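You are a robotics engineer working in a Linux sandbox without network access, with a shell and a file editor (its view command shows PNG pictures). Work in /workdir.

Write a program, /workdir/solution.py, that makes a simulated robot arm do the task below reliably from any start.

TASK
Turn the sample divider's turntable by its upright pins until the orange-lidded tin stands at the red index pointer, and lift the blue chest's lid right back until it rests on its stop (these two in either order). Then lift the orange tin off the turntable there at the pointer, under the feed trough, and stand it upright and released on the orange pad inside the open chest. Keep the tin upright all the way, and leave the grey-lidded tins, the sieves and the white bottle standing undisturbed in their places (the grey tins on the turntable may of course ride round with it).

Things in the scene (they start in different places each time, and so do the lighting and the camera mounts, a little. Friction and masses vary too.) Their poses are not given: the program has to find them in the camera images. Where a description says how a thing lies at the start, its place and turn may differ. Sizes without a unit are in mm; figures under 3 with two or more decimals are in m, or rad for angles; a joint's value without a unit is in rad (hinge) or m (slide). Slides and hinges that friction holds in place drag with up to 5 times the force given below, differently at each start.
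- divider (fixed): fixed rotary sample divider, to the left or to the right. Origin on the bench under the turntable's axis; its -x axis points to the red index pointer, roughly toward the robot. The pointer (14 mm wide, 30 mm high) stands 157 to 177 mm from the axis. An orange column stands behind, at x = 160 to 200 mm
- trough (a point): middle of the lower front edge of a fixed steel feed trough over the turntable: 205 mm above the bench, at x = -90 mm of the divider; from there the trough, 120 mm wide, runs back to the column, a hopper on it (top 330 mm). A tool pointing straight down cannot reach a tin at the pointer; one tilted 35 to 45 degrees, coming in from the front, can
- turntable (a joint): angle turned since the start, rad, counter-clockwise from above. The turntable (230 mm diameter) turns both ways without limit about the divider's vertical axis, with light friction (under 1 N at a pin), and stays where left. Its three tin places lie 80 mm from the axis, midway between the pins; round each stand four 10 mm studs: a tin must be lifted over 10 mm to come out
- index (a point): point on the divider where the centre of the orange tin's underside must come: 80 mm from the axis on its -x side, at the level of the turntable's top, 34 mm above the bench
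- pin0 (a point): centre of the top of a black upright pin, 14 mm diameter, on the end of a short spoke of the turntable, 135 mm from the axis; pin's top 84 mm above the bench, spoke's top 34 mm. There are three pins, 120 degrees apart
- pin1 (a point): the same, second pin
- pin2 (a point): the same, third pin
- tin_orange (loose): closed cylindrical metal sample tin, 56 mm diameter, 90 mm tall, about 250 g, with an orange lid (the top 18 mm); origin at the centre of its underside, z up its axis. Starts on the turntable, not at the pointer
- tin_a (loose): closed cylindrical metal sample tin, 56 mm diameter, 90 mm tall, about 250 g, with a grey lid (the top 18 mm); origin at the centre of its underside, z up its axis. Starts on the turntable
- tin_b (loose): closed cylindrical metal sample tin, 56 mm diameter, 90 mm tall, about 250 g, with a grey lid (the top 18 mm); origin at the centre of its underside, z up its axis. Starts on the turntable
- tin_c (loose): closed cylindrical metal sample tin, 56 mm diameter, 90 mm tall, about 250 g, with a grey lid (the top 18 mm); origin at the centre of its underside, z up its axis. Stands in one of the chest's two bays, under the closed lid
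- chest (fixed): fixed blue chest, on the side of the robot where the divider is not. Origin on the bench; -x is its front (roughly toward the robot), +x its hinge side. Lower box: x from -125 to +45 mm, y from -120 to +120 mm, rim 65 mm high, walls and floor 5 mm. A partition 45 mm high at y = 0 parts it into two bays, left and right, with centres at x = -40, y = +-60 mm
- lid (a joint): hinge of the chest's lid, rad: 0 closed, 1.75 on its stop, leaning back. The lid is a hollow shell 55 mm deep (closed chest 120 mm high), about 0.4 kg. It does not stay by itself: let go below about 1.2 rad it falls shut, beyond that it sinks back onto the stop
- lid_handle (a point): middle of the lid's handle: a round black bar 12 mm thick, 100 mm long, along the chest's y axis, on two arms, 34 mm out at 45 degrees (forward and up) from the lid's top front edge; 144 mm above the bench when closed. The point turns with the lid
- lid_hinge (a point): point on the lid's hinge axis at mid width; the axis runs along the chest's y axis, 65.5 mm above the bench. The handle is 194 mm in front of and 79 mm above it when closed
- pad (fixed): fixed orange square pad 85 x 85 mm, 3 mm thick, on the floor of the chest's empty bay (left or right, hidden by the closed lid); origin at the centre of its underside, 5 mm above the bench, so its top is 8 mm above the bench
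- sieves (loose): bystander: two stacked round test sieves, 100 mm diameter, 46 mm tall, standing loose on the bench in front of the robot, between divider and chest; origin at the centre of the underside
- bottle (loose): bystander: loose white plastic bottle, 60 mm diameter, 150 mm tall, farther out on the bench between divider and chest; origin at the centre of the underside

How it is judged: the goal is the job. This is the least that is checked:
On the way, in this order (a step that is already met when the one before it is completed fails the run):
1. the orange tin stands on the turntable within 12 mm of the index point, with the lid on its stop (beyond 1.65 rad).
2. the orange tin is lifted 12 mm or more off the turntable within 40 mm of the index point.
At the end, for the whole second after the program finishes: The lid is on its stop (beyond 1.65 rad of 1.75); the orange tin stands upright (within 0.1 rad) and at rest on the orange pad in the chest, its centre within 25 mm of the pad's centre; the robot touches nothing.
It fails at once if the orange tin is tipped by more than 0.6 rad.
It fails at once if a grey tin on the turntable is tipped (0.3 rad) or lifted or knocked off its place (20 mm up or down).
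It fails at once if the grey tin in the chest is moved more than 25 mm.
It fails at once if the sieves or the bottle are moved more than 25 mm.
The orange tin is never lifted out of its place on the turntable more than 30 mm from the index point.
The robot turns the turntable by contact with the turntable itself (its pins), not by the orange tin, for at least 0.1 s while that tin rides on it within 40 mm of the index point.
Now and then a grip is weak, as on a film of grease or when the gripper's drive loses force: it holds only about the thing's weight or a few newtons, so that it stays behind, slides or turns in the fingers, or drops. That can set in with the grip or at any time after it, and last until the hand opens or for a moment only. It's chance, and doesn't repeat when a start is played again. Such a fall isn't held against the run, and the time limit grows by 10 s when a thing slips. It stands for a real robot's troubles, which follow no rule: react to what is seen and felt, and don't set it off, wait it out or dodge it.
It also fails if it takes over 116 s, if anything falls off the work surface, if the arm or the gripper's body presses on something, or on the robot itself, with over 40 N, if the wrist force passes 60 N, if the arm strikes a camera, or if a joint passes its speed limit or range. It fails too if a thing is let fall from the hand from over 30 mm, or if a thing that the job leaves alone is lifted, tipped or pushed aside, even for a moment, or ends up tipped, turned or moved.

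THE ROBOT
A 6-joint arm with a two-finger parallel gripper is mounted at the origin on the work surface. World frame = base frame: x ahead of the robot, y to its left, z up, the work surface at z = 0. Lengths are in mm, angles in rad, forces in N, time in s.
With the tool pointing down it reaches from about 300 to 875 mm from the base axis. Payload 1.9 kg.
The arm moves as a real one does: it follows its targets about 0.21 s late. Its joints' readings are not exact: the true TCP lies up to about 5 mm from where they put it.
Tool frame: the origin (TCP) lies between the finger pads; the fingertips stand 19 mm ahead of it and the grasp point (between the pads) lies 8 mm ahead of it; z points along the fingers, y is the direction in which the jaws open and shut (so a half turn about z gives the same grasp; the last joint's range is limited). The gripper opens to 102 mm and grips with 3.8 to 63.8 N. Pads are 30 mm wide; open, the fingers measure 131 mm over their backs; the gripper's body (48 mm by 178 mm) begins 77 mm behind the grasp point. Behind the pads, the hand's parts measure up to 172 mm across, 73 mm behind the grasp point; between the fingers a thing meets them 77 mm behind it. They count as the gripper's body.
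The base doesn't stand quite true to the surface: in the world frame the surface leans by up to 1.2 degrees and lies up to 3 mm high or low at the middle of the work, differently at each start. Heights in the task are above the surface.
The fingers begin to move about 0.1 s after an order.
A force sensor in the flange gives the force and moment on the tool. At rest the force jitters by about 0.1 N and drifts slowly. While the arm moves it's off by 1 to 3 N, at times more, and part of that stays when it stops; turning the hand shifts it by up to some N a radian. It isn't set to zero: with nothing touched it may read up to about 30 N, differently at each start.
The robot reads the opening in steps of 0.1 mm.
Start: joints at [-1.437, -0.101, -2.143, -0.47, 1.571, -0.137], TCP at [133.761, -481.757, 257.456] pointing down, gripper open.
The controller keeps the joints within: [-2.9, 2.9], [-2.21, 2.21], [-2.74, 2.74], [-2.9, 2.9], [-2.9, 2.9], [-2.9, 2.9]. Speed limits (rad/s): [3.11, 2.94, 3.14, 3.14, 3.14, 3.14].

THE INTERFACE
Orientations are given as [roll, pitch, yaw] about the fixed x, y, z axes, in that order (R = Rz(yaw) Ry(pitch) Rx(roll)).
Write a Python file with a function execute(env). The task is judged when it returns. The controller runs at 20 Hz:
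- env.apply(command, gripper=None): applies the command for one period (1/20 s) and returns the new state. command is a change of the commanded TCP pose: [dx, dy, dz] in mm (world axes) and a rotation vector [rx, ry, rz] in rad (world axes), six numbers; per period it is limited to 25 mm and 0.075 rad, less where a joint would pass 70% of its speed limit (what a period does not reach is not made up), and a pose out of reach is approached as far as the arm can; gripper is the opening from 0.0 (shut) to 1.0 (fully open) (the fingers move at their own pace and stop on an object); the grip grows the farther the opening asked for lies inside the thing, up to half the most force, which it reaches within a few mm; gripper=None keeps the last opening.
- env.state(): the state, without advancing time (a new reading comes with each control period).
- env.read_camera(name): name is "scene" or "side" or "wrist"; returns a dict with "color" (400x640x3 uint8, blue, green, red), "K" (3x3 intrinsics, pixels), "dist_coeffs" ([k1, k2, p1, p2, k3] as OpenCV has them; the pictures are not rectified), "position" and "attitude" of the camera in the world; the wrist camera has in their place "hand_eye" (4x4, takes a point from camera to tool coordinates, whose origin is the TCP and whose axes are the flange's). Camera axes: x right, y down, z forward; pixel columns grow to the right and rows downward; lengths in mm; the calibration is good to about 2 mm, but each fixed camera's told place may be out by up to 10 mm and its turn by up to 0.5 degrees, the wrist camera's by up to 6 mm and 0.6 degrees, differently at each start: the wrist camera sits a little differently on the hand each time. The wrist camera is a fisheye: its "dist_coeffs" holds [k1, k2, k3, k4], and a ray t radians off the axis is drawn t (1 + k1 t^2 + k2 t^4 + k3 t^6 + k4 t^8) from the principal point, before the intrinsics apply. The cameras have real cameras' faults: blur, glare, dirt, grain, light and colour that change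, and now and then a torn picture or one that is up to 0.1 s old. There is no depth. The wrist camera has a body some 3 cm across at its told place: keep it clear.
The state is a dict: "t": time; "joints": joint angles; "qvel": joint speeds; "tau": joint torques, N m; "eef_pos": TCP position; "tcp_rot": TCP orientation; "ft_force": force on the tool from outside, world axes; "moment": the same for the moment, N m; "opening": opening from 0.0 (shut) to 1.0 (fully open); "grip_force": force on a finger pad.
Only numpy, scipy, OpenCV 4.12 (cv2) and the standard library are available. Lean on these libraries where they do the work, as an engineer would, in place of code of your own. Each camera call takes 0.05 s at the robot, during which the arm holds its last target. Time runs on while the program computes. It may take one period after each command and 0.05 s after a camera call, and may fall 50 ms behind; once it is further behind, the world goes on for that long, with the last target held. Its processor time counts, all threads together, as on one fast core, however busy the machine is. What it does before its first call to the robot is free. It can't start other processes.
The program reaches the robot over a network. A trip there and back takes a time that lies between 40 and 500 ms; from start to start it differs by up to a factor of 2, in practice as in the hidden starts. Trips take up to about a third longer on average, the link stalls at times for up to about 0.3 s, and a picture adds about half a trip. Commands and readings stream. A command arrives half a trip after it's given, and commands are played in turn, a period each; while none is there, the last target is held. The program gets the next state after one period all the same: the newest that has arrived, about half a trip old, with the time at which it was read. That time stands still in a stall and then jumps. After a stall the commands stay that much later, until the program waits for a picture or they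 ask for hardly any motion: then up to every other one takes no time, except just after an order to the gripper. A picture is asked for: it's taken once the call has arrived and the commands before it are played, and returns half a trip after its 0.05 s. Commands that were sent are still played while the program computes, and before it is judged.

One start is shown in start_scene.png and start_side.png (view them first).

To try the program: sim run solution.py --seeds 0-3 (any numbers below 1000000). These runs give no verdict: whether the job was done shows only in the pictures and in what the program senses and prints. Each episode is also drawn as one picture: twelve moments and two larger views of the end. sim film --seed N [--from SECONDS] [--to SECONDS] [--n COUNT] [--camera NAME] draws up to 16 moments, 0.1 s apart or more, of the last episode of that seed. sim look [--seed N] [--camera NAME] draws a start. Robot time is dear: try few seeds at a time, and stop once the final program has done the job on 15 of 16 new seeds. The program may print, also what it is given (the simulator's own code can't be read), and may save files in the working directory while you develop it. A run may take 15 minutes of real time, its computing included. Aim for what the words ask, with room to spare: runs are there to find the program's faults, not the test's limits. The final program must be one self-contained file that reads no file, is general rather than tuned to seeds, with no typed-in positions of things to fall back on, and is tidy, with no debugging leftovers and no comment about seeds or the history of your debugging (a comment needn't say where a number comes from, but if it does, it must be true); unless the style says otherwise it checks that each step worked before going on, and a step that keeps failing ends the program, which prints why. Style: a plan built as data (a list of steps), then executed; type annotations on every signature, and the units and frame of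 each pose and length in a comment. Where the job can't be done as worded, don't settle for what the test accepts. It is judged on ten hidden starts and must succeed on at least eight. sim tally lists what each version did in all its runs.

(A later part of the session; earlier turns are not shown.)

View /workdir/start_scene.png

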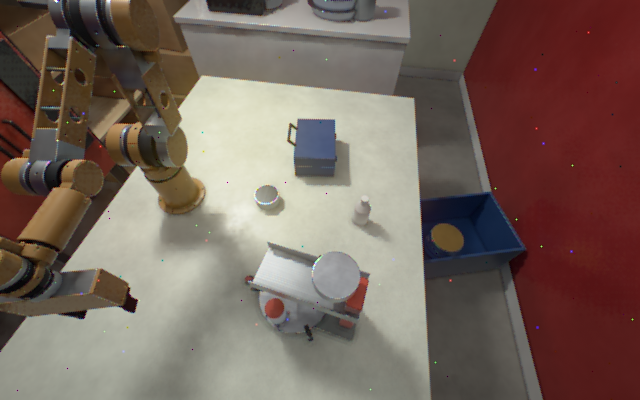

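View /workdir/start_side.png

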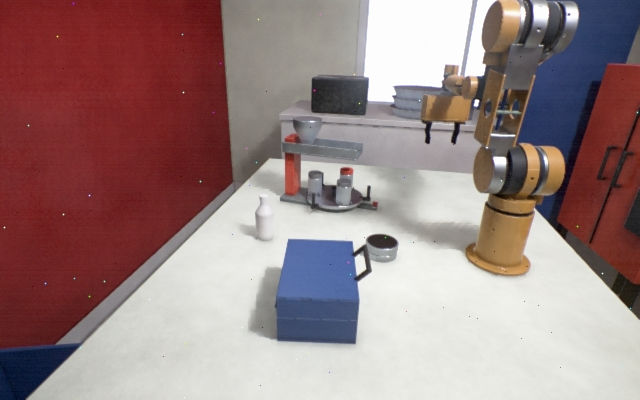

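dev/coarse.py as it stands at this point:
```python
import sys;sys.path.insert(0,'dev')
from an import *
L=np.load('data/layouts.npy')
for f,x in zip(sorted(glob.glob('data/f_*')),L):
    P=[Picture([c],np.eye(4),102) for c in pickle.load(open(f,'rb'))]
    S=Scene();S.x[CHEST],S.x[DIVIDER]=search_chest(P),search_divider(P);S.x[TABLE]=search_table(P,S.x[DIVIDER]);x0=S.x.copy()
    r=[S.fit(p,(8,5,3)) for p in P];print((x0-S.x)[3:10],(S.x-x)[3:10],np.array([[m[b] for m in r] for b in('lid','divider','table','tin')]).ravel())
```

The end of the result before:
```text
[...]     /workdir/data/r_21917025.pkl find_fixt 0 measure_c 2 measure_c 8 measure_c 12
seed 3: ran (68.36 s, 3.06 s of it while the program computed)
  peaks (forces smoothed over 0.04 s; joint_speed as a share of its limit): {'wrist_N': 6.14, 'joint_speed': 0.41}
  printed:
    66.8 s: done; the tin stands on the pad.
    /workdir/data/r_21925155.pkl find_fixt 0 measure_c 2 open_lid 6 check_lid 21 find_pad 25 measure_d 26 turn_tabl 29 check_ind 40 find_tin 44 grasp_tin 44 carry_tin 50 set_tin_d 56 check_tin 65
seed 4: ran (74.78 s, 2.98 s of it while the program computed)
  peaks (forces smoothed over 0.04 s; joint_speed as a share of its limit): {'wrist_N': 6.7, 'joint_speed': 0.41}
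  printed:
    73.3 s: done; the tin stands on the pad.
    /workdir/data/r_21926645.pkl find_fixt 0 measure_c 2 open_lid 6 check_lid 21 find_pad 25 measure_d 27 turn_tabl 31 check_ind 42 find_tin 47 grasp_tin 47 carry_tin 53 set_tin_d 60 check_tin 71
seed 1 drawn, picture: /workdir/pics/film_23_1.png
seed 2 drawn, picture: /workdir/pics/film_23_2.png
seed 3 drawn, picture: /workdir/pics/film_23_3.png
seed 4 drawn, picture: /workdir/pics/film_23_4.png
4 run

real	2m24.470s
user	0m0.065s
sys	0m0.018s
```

```bash
cd /workdir; sed -i 's/(S.x-x)\[3:10\]/S.x[3:10]-x[3:10]/' dev/coarse.py; python3 dev/coarse.py; python3 dev/an.py 21917025 fp 0,1,2,3,4,5; cp pics/a.png pics/b.png;  python3 dev/an.py 21925596 fp 2,3,4,7,8,9,10,11,12,13,14; python3 dev/an.py 21925596 s 62 70 3
```

View /workdir/pics/b.png

View /workdir/pics/a.png

View /workdir/pics/film_23_1.png

```text
[ 0.42  0.52 -0.01  2.1  -1.69  0.03 -0.02] [ 0.61 -1.91 -0.01  0.83 -0.96 -0.03  0.03] [0.99 0.97 0.98 0.92 0.75 0.93 0.   1.  ]
[-2.74  4.17 -0.01  0.77 -0.84 -0.02 -0.01] [-0.54  1.37 -0.    0.94 -0.88 -0.01  0.01] [0.98 0.99 0.97 0.91 0.88 0.74 1.   1.  ]
[-2.83 -1.48 -0.    2.5  10.3   0.04 -0.04] [-0.78  1.86 -0.   -0.02 -0.36 -0.   -0.  ] [0.39 0.95 0.88 0.89 0.78 0.83 1.   1.  ]
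[-6.05  7.42  0.03  0.66 10.09  0.03 -0.02] [ 0.15  1.08 -0.    0.88  1.72  0.01 -0.01] [1.   0.97 1.   0.67 1.   0.87 1.   1.  ]
[-1.64  1.87 -0.01  1.23 15.37  0.09 -0.1 ] [-0.27 -2.41 -0.02 -0.01  0.03  0.01 -0.01] [0.99 1.   0.71 0.88 0.78 0.96 0.   1.  ]
[-2.37 -2.3   0.02 -0.64  7.84  0.02 -0.01] [ 1.12  0.69 -0.    0.51  1.52 -0.    0.  ] [1.   0.93 0.91 0.78 0.95 0.75 1.   1.  ]
[ 2.66  2.62  0.02  5.43 11.    0.08 -0.08] [-1.32  1.18 -0.   -0.59 -0.48 -0.03  0.03] [1.   0.95 0.97 0.88 0.77 0.92 0.   1.  ]
[ -0.8   25.64   0.05   6.14 -14.93  -0.05  -0.01] [ -2.01 -25.45  -0.02  -0.84   3.66   0.01  -0.01] [0.98 0.97 1.   0.96 0.97 0.81 0.   1.  ]
[ 1.5  -5.17 -0.02  7.63 19.49 -0.05  0.02] [ -1.28  -3.05   0.02 -18.39 -34.79  -0.01  -0.08] [0.98 0.97 0.14 0.85 0.23 0.74 0.   1.  ]
[-23.48  18.86  -0.     0.92   9.58   0.15   0.15] [-1.5   2.82  0.   -1.04 -1.21  0.   -0.  ] [1.   0.96 0.98 0.76 0.86 0.92 1.   1.  ]
[-1.45 16.85 -0.03  2.98  6.83  0.02 -0.05] [  1.94 -15.55  -0.    -0.29   2.99   0.02  -0.02] [1.   1.   0.92 0.6  0.88 0.68 0.97 1.  ]
[-0.35 12.29  0.04  7.21 -2.18  0.04 -0.04] [-2.18  9.03 -0.   -0.32  2.75 -0.02  0.01] [1.   0.72 0.97 0.79 0.98 0.78 0.   1.  ]
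[-0.82 -1.01  0.01 -0.61 11.16  0.05 -0.11] [-0.68  2.31 -0.   -0.11 -0.98 -0.03  0.04] [1.   0.97 0.87 0.84 0.44 0.89 0.   1.  ]
[ 4.7  22.71  0.01  2.68  2.4   0.01 -0.04] [ -1.91 -29.08   0.    -0.01   0.15   0.01  -0.01] [0.99 0.7  0.98 0.85 0.76 0.85 1.   1.  ]
[ 1.61 -3.56  0.   -1.31 13.85  0.08 -0.06] [-1.86  0.19 -0.01 -0.69 -1.32 -0.06  0.04] [1.   0.95 0.79 0.99 0.88 0.92 0.   1.  ]
[ 4.14 -1.81  0.01  5.58  4.69  0.01  0.  ] [-0.1   0.98  0.    0.92 -1.55 -0.01  0.01] [1.   0.86 0.95 0.83 0.49 0.82 0.   1.  ]
0 find_fixtur [-0.1   1.96  1.94] [ 565.9  -258.98   -0.19  565.66  172.29   -0.15    0.97   -0.  ] [-0.03 -0.02 -0.    0.   -0.  ] [0. 0. 0. 0. 0. 0.] lid 0.45 div 0.91 tab 0.79 tin 1.00
1 find_fixtur [-0.42  7.57  1.49] [ 568.86 -259.6    -0.19  571.65  172.93   -0.16    0.98    0.  ] [-0.05  0.02  0.    0.   -0.  ] [0. 0. 0. 0. 0. 0.] lid 0.93 div 0.87 tab 0.83 tin 1.00
2 measure_che [-1.28  6.33  0.6 ] [ 561.8  -266.84   -0.19  566.83  162.82   -0.16    0.98    0.  ] [-0.14 -0.06 -0.01  0.   -0.  ] [-4.89 -1.93 -1.34  1.35 -4.13 -5.46] lid 0.43 div 0.38 tab 0.79 tin 0.95
3 measure_che [-1.25  6.52  0.78] [ 561.64 -267.5    -0.19  566.74  162.69   -0.16    0.98    0.  ] [-0.15 -0.03 -0.01  0.   -0.  ] [-5.03 -1.92 -1.26  1.4  -4.06 -5.59] lid 0.44 div 0.35 tab 0.81 tin 0.97
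4 measure_che [-1.27  6.58  0.63] [ 561.64 -267.5    -0.19  566.75  162.71   -0.16    0.98    0.  ] [-0.15 -0.04 -0.01  0.   -0.  ] [-5.02 -1.93 -1.28  1.34 -4.03 -5.62] lid 0.43 div 0.38 tab 0.80 tin 0.97
5 measure_che [-1.28  6.56  0.66] [ 561.62 -267.51   -0.19  566.76  162.75   -0.16    0.98    0.  ] [-0.14 -0.06 -0.01  0.   -0.  ] [-5.   -1.93 -1.31  1.36 -4.07 -5.65] lid 0.44 div 0.38 tab 0.80 tin 0.97
6 measure_che [-1.26  6.58  0.69] [ 561.64 -267.45   -0.19  566.74  162.72   -0.16    0.98    0.  ] [-0.14 -0.05 -0.01  0.   -0.  ] [-5.01 -1.93 -1.28  1.37 -4.02 -5.62] lid 0.43 div 0.38 tab 0.81 tin 0.97
7 measure_che [-1.25  6.5   0.61] [ 561.66 -267.54   -0.19  566.77  162.67   -0.16    0.98    0.  ] [-0.15 -0.04 -0.    0.   -0.  ] [-5.03 -1.93 -1.24  1.31 -4.04 -5.57] lid 0.43 div 0.38 tab 0.81 tin 0.97
0 find_fixtur [-0.29  0.04 -0.57] [ 504.23  343.39   -0.05  570.13 -184.39    0.15    0.93   -0.  ] [ 0.15 -0.22 -0.    0.    0.  ] [0. 0. 0. 0. 0. 0.] che 0.84 lid 0.98 div 0.97 tab 0.86 tin 1.00
1 find_fixtur [-0.9   0.27  9.46] [ 504.61  337.76   -0.04  568.99 -187.36    0.15    0.93    0.  ] [ 0.05 -0.19  0.    0.    0.  ] [0. 0. 0. 0. 0. 0.] che 0.72 lid 0.99 div 0.91 tab 0.72 tin 1.00
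2 measure_che [-0.77  0.85 13.44] [ 503.26  339.41   -0.04  567.35 -185.78    0.16    0.92    0.  ] [-0.06 -0.12  0.    0.   -0.  ] [ 0.65 -0.3   0.74  2.37  0.54 -1.99] lid 0.95 div 0.58 tab 0.78 tin 1.00
3 open_lid    [-0.69 -0.84 13.12] [ 503.67  336.21   -0.04  567.7  -188.7     0.16    0.92    0.  ] [-0.05 -0.14  0.    0.   -0.  ] [ 3.12 -0.82  1.33  2.97  2.   -2.04] che 0.92 lid 1.00
4 check_lid   [-0.62 -0.8  14.13] [ 503.66  336.23   -0.04  567.64 -188.49    0.16    0.92    1.75] [-0.09 -0.12  0.    0.   -0.  ] [ 3.17 -0.79  1.57  3.43  2.25 -2.07] che 1.00 lid 1.00 div 0.58 tab 0.79 tin 1.00
5 find_pad    [-0.59 -0.79 14.78] [ 503.63  336.18   -0.04  567.56 -188.39    0.16    0.92    1.75] [-0.12 -0.11  0.    0.   -0.  ] [ 3.16 -0.71  1.73  3.72  2.39 -2.11] che 0.99 lid 1.00 div 0.65 tab 0.80 tin 1.00
6 measure_div [-1.12  0.28 15.19] [ 503.44  336.66   -0.04  566.08 -187.54    0.15    0.93    1.76] [-0.06 -0.16 -0.    0.   -0.  ] [ 3.07 -1.29  1.53  2.82  0.88  0.14] lid 0.61 div 0.20 tab 0.69
7 turn_table  [-1.38  0.77 15.75] [ 503.38  336.67   -0.04  565.64 -187.68    0.15    0.92    1.76] [ 0.01 -0.07 -0.01  0.   -0.  ] [ 3.25 -1.41  1.56  2.96  0.69  1.47] che 0.84 lid 0.77 div 0.08 tab 0.69 tin 0.94
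8 check_index [-1.69  1.24 15.81] [ 503.41  336.72   -0.04  565.51 -187.77    0.15   -0.01    1.76] [-0.12 -0.07 -0.02  0.   -0.  ] [ 3.39 -1.52  1.73  3.09  0.68  2.24] che 0.84 lid 0.80 tab 0.98 tin 1.00
9 grasp_tin   [-1.91  1.67 16.51] [ 503.32  336.84   -0.04  565.43 -187.8     0.15   -0.01    1.76] [-0.08 -0.03 -0.02  0.   -0.  ] [ 3.46 -1.69  1.68  2.85  0.71  2.63] che 0.85 lid 0.85 tab 1.00 tin 1.00
10 grasp_tin   [-1.9   1.69 16.79] [ 503.23  336.92   -0.04  565.39 -187.8     0.15   -0.01    1.76] [-0.   -0.04 -1.21  0.    0.  ] [ 3.45 -1.7   1.6   2.86  0.9   2.88] che 0.85 lid 0.72 tab 0.93 tin 1.00
11 set_tin_dow [-1.88  1.97 16.61] [ 503.19  336.78   -0.04  565.33 -187.89    0.15   -0.01    1.76] [-0.07  0.24  0.73 -0.   -0.  ] [ 3.63 -1.54  1.65  3.14  0.66  2.89] che 1.00 lid 0.95 div 0.70 tab 0.88 tin 0.89
12 set_tin_dow [-1.84  2.04 16.43] [ 503.28  336.68   -0.04  565.37 -187.99    0.15   -0.01    1.76] [-0.35  0.26  1.15 -0.   -0.  ] [ 3.71 -1.51  1.66  3.32  0.61  2.95] che 0.92 lid 1.00 div 0.62 tab 0.87 tin 0.73
13 check_tin   [-1.83  2.14 16.62] [ 503.25  336.66   -0.04  565.31 -187.99    0.15   -0.01    1.76] [-0.79  0.73 -0.13 -0.   -0.  ] [ 3.71 -1.44  1.65  3.4   0.55  2.98] che 0.97 lid 1.00 div 0.52 tab 0.89 tin 0.81
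62.89 set_tin_ [457.2 278.4 103.9] [-0.   0.1 -0.3] [-0.8 -4.2 -4.9] 55.6 31.9 
63.02 set_tin_ [457.2 278.4 103.9] [-0.   0.2 -1.4] [-0.3 -4.5 -4.9] 55.6 31.9 
63.19 set_tin_ [457.2 278.4 103.9] [-0.1  0.2 -6.6] [-0.4 -4.1 -4.8] 55.6 31.9 
63.33 set_tin_ [457.2 278.4 103.8] [ -0.2   0.1 -13.3] [-0.1 -4.3 -4.9] 55.6 31.9 
63.50 set_tin_ [457.4 278.5 101. ] [ -0.4  -0.  -13.2] [-0.8 -4.4 -4.7] 55.6 31.9 
63.63 set_tin_ [457.2 278.4  95.6] [-0.2  0.1 -8. ] [-0.3 -4.2 -4.6] 55.6 31.9 
63.79 set_tin_ [456.8 278.1  89.9] [ 0.1  0.3 -2.3] [-0.3 -4.3 -5.4] 55.6 31.9 
63.95 set_tin_ [456.9 278.3  88.4] [ 0.1  0.2 -0.8] [-0.5 -3.9 -5.2] 55.6 31.9 
64.08 set_tin_ [457.  278.4  88.5] [-0.1  0.1 -0.8] [-0.2 -4.3 -5.2] 55.6 31.9 
64.24 set_tin_ [457.  278.4  88.3] [-0.1  0.1 -1.1] [-0.2 -4.3 -5. ] 55.6 31.9 
64.40 set_tin_ [457.  278.4  88.1] [-0.   0.1 -1.4] [-0.5 -4.7 -5. ] 55.6 31.9 
64.54 set_tin_ [457.  278.4  87.9] [-0.   0.1 -1.6] [-0.5 -4.3 -4.7] 55.6 31.9 
64.70 set_tin_ [457.  278.4  87.4] [ 0.   0.1 -1.6] [-0.6 -4.2 -5.1] 55.6 31.9 
64.84 set_tin_ [457.  278.4  86.9] [ 0.   0.1 -1.6] [-0.4 -3.9 -4.8] 55.6 31.9 
64.99 set_tin_ [457.  278.4  86.5] [ 0.   0.1 -1.6] [-0.4 -4.  -4.9] 55.6 31.9 
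65.14 set_tin_ [457.  278.4  86. ] [ 0.   0.1 -1.6] [-0.5 -4.1 -5.2] 55.6 31.9 
65.29 set_tin_ [456.9 278.4  85.6] [ 0.   0.1 -1.6] [-0.3 -4.  -4.9] 55.6 31.9 
65.43 set_tin_ [457.  278.4  85.2] [ 0.   0.1 -1.6] [-0.2 -3.9 -5. ] 55.6 31.9 
65.59 set_tin_ [457.  278.4  84.7] [ 0.   0.1 -1.6] [-0.6 -3.6 -5.1] 55.6 31.9 
65.74 set_tin_ [457.  278.4  84.3] [ 0.   0.1 -1.6] [-0.4 -3.9 -4.9] 55.6 31.9 
65.89 set_tin_ [457.  278.4  83.8] [ 0.   0.1 -1.6] [-0.9 -4.3 -5.1] 55.6 31.9 
66.04 set_tin_ [457.  278.4  83.4] [ 0.   0.1 -1.6] [-0.7 -4.1 -5.2] 55.6 31.9 
66.19 set_tin_ [457.  278.4  83. ] [-0.   0.1 -1.6] [-0.7 -4.4 -4.9] 55.6 31.9 
66.35 set_tin_ [457.  278.4  82.5] [-0.   0.1 -1.6] [-0.3 -4.  -4.9] 55.6 31.9 
66.50 set_tin_ [457.  278.4  82. ] [ 0.   0.1 -1.6] [-0.7 -4.3 -4.9] 55.6 31.9 
66.64 set_tin_ [457.  278.4  81.7] [-0.   0.1 -1.7] [-0.6 -4.  -4.1] 55.6 31.9 
66.79 set_tin_ [457.1 278.4  81.7] [-0.2  0.1 -1.2] [-1.2 -4.  -2. ] 55.6 31.9 72.0
66.92 set_tin_ [457.3 278.4  81.7] [-0.3  0.1 -1.2] [-2.1 -4.5  1.1] 55.6 31.9 
67.08 set_tin_ [457.3 278.4  81.5] [-0.4  0.1 -1.1] [-0.1 -3.9 -3. ] 56.7 0.0 
67.25 set_tin_ [457.2 278.5  81.1] [-0.3 -0.  -0.7] [-0.7 -4.3 -2.2] 71.5 0.0 
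67.38 set_tin_ [457.2 278.5  80.9] [-0.2  0.  -0.5] [-0.8 -4.1 -2.6] 72.0 0.0 
67.54 set_tin_ [457.1 278.5  80.8] [-0.1  0.  -0.3] [-0.5 -4.3 -2.1] 72.0 0.0 
67.69 set_tin_ [457.  278.4  80.6] [-0.1  0.1 -0.1] [-0.6 -4.3 -2.5] 72.0 0.0 
67.85 set_tin_ [456.9 278.4  80.6] [-2.5  0.3  3. ] [-0.1 -4.1 -2.4] 72.0 0.0 
67.99 set_tin_ [456.9 278.3  80.5] [-10.3   0.7  12.9] [-0.3 -4.3 -2.4] 72.0 0.0 
68.12 set_tin_ [456.4 278.   81.1] [-20.2   1.5  25. ] [ 0.1 -4.  -2.5] 72.0 0.0 
68.29 set_tin_ [452.1 277.9  86.3] [-25.2   1.9  31.1] [ 0.4 -4.9 -3.5] 72.0 0.0 
68.45 set_tin_ [443.6 278.9  97.6] [-21.    1.   24.9] [ 0.1 -4.2 -2.9] 72.0 0.0 
68.58 set_tin_ [435.8 279.7 107.9] [-13.6   0.2  15.1] [-0.7 -4.1 -2. ] 72.0 0.0 
68.75 check_ti [427.2 280.3 119.1] [-5.  -0.4  3.9] [-0.5 -4.3 -2.3] 72.0 0.0 
68.88 check_ti [424.1 280.1 122.1] [-1.9 -0.2  0.9] [-0.8 -4.5 -2.1] 72.0 0.0 
69.04 check_ti [422.7 279.7 122.4] [-0.5  0.3  0.6] [-0.2 -4.2 -2.6] 72.0 0.0 
69.19 check_ti [422.4 279.6 122.7] [-0.2  0.3  0.3] [-0.6 -4.3 -2.3] 72.0 0.0 
Traceback (most recent call last):
  File "/workdir/dev/an.py", line 24, in <module>
    F=L['fits'] if len(sys.argv)<4 else [L['fits'][int(i)] for i in sys.argv[3].split(',')]
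                                         ~~~~~~~~~^^^^^^^^
IndexError: list index out of range
```

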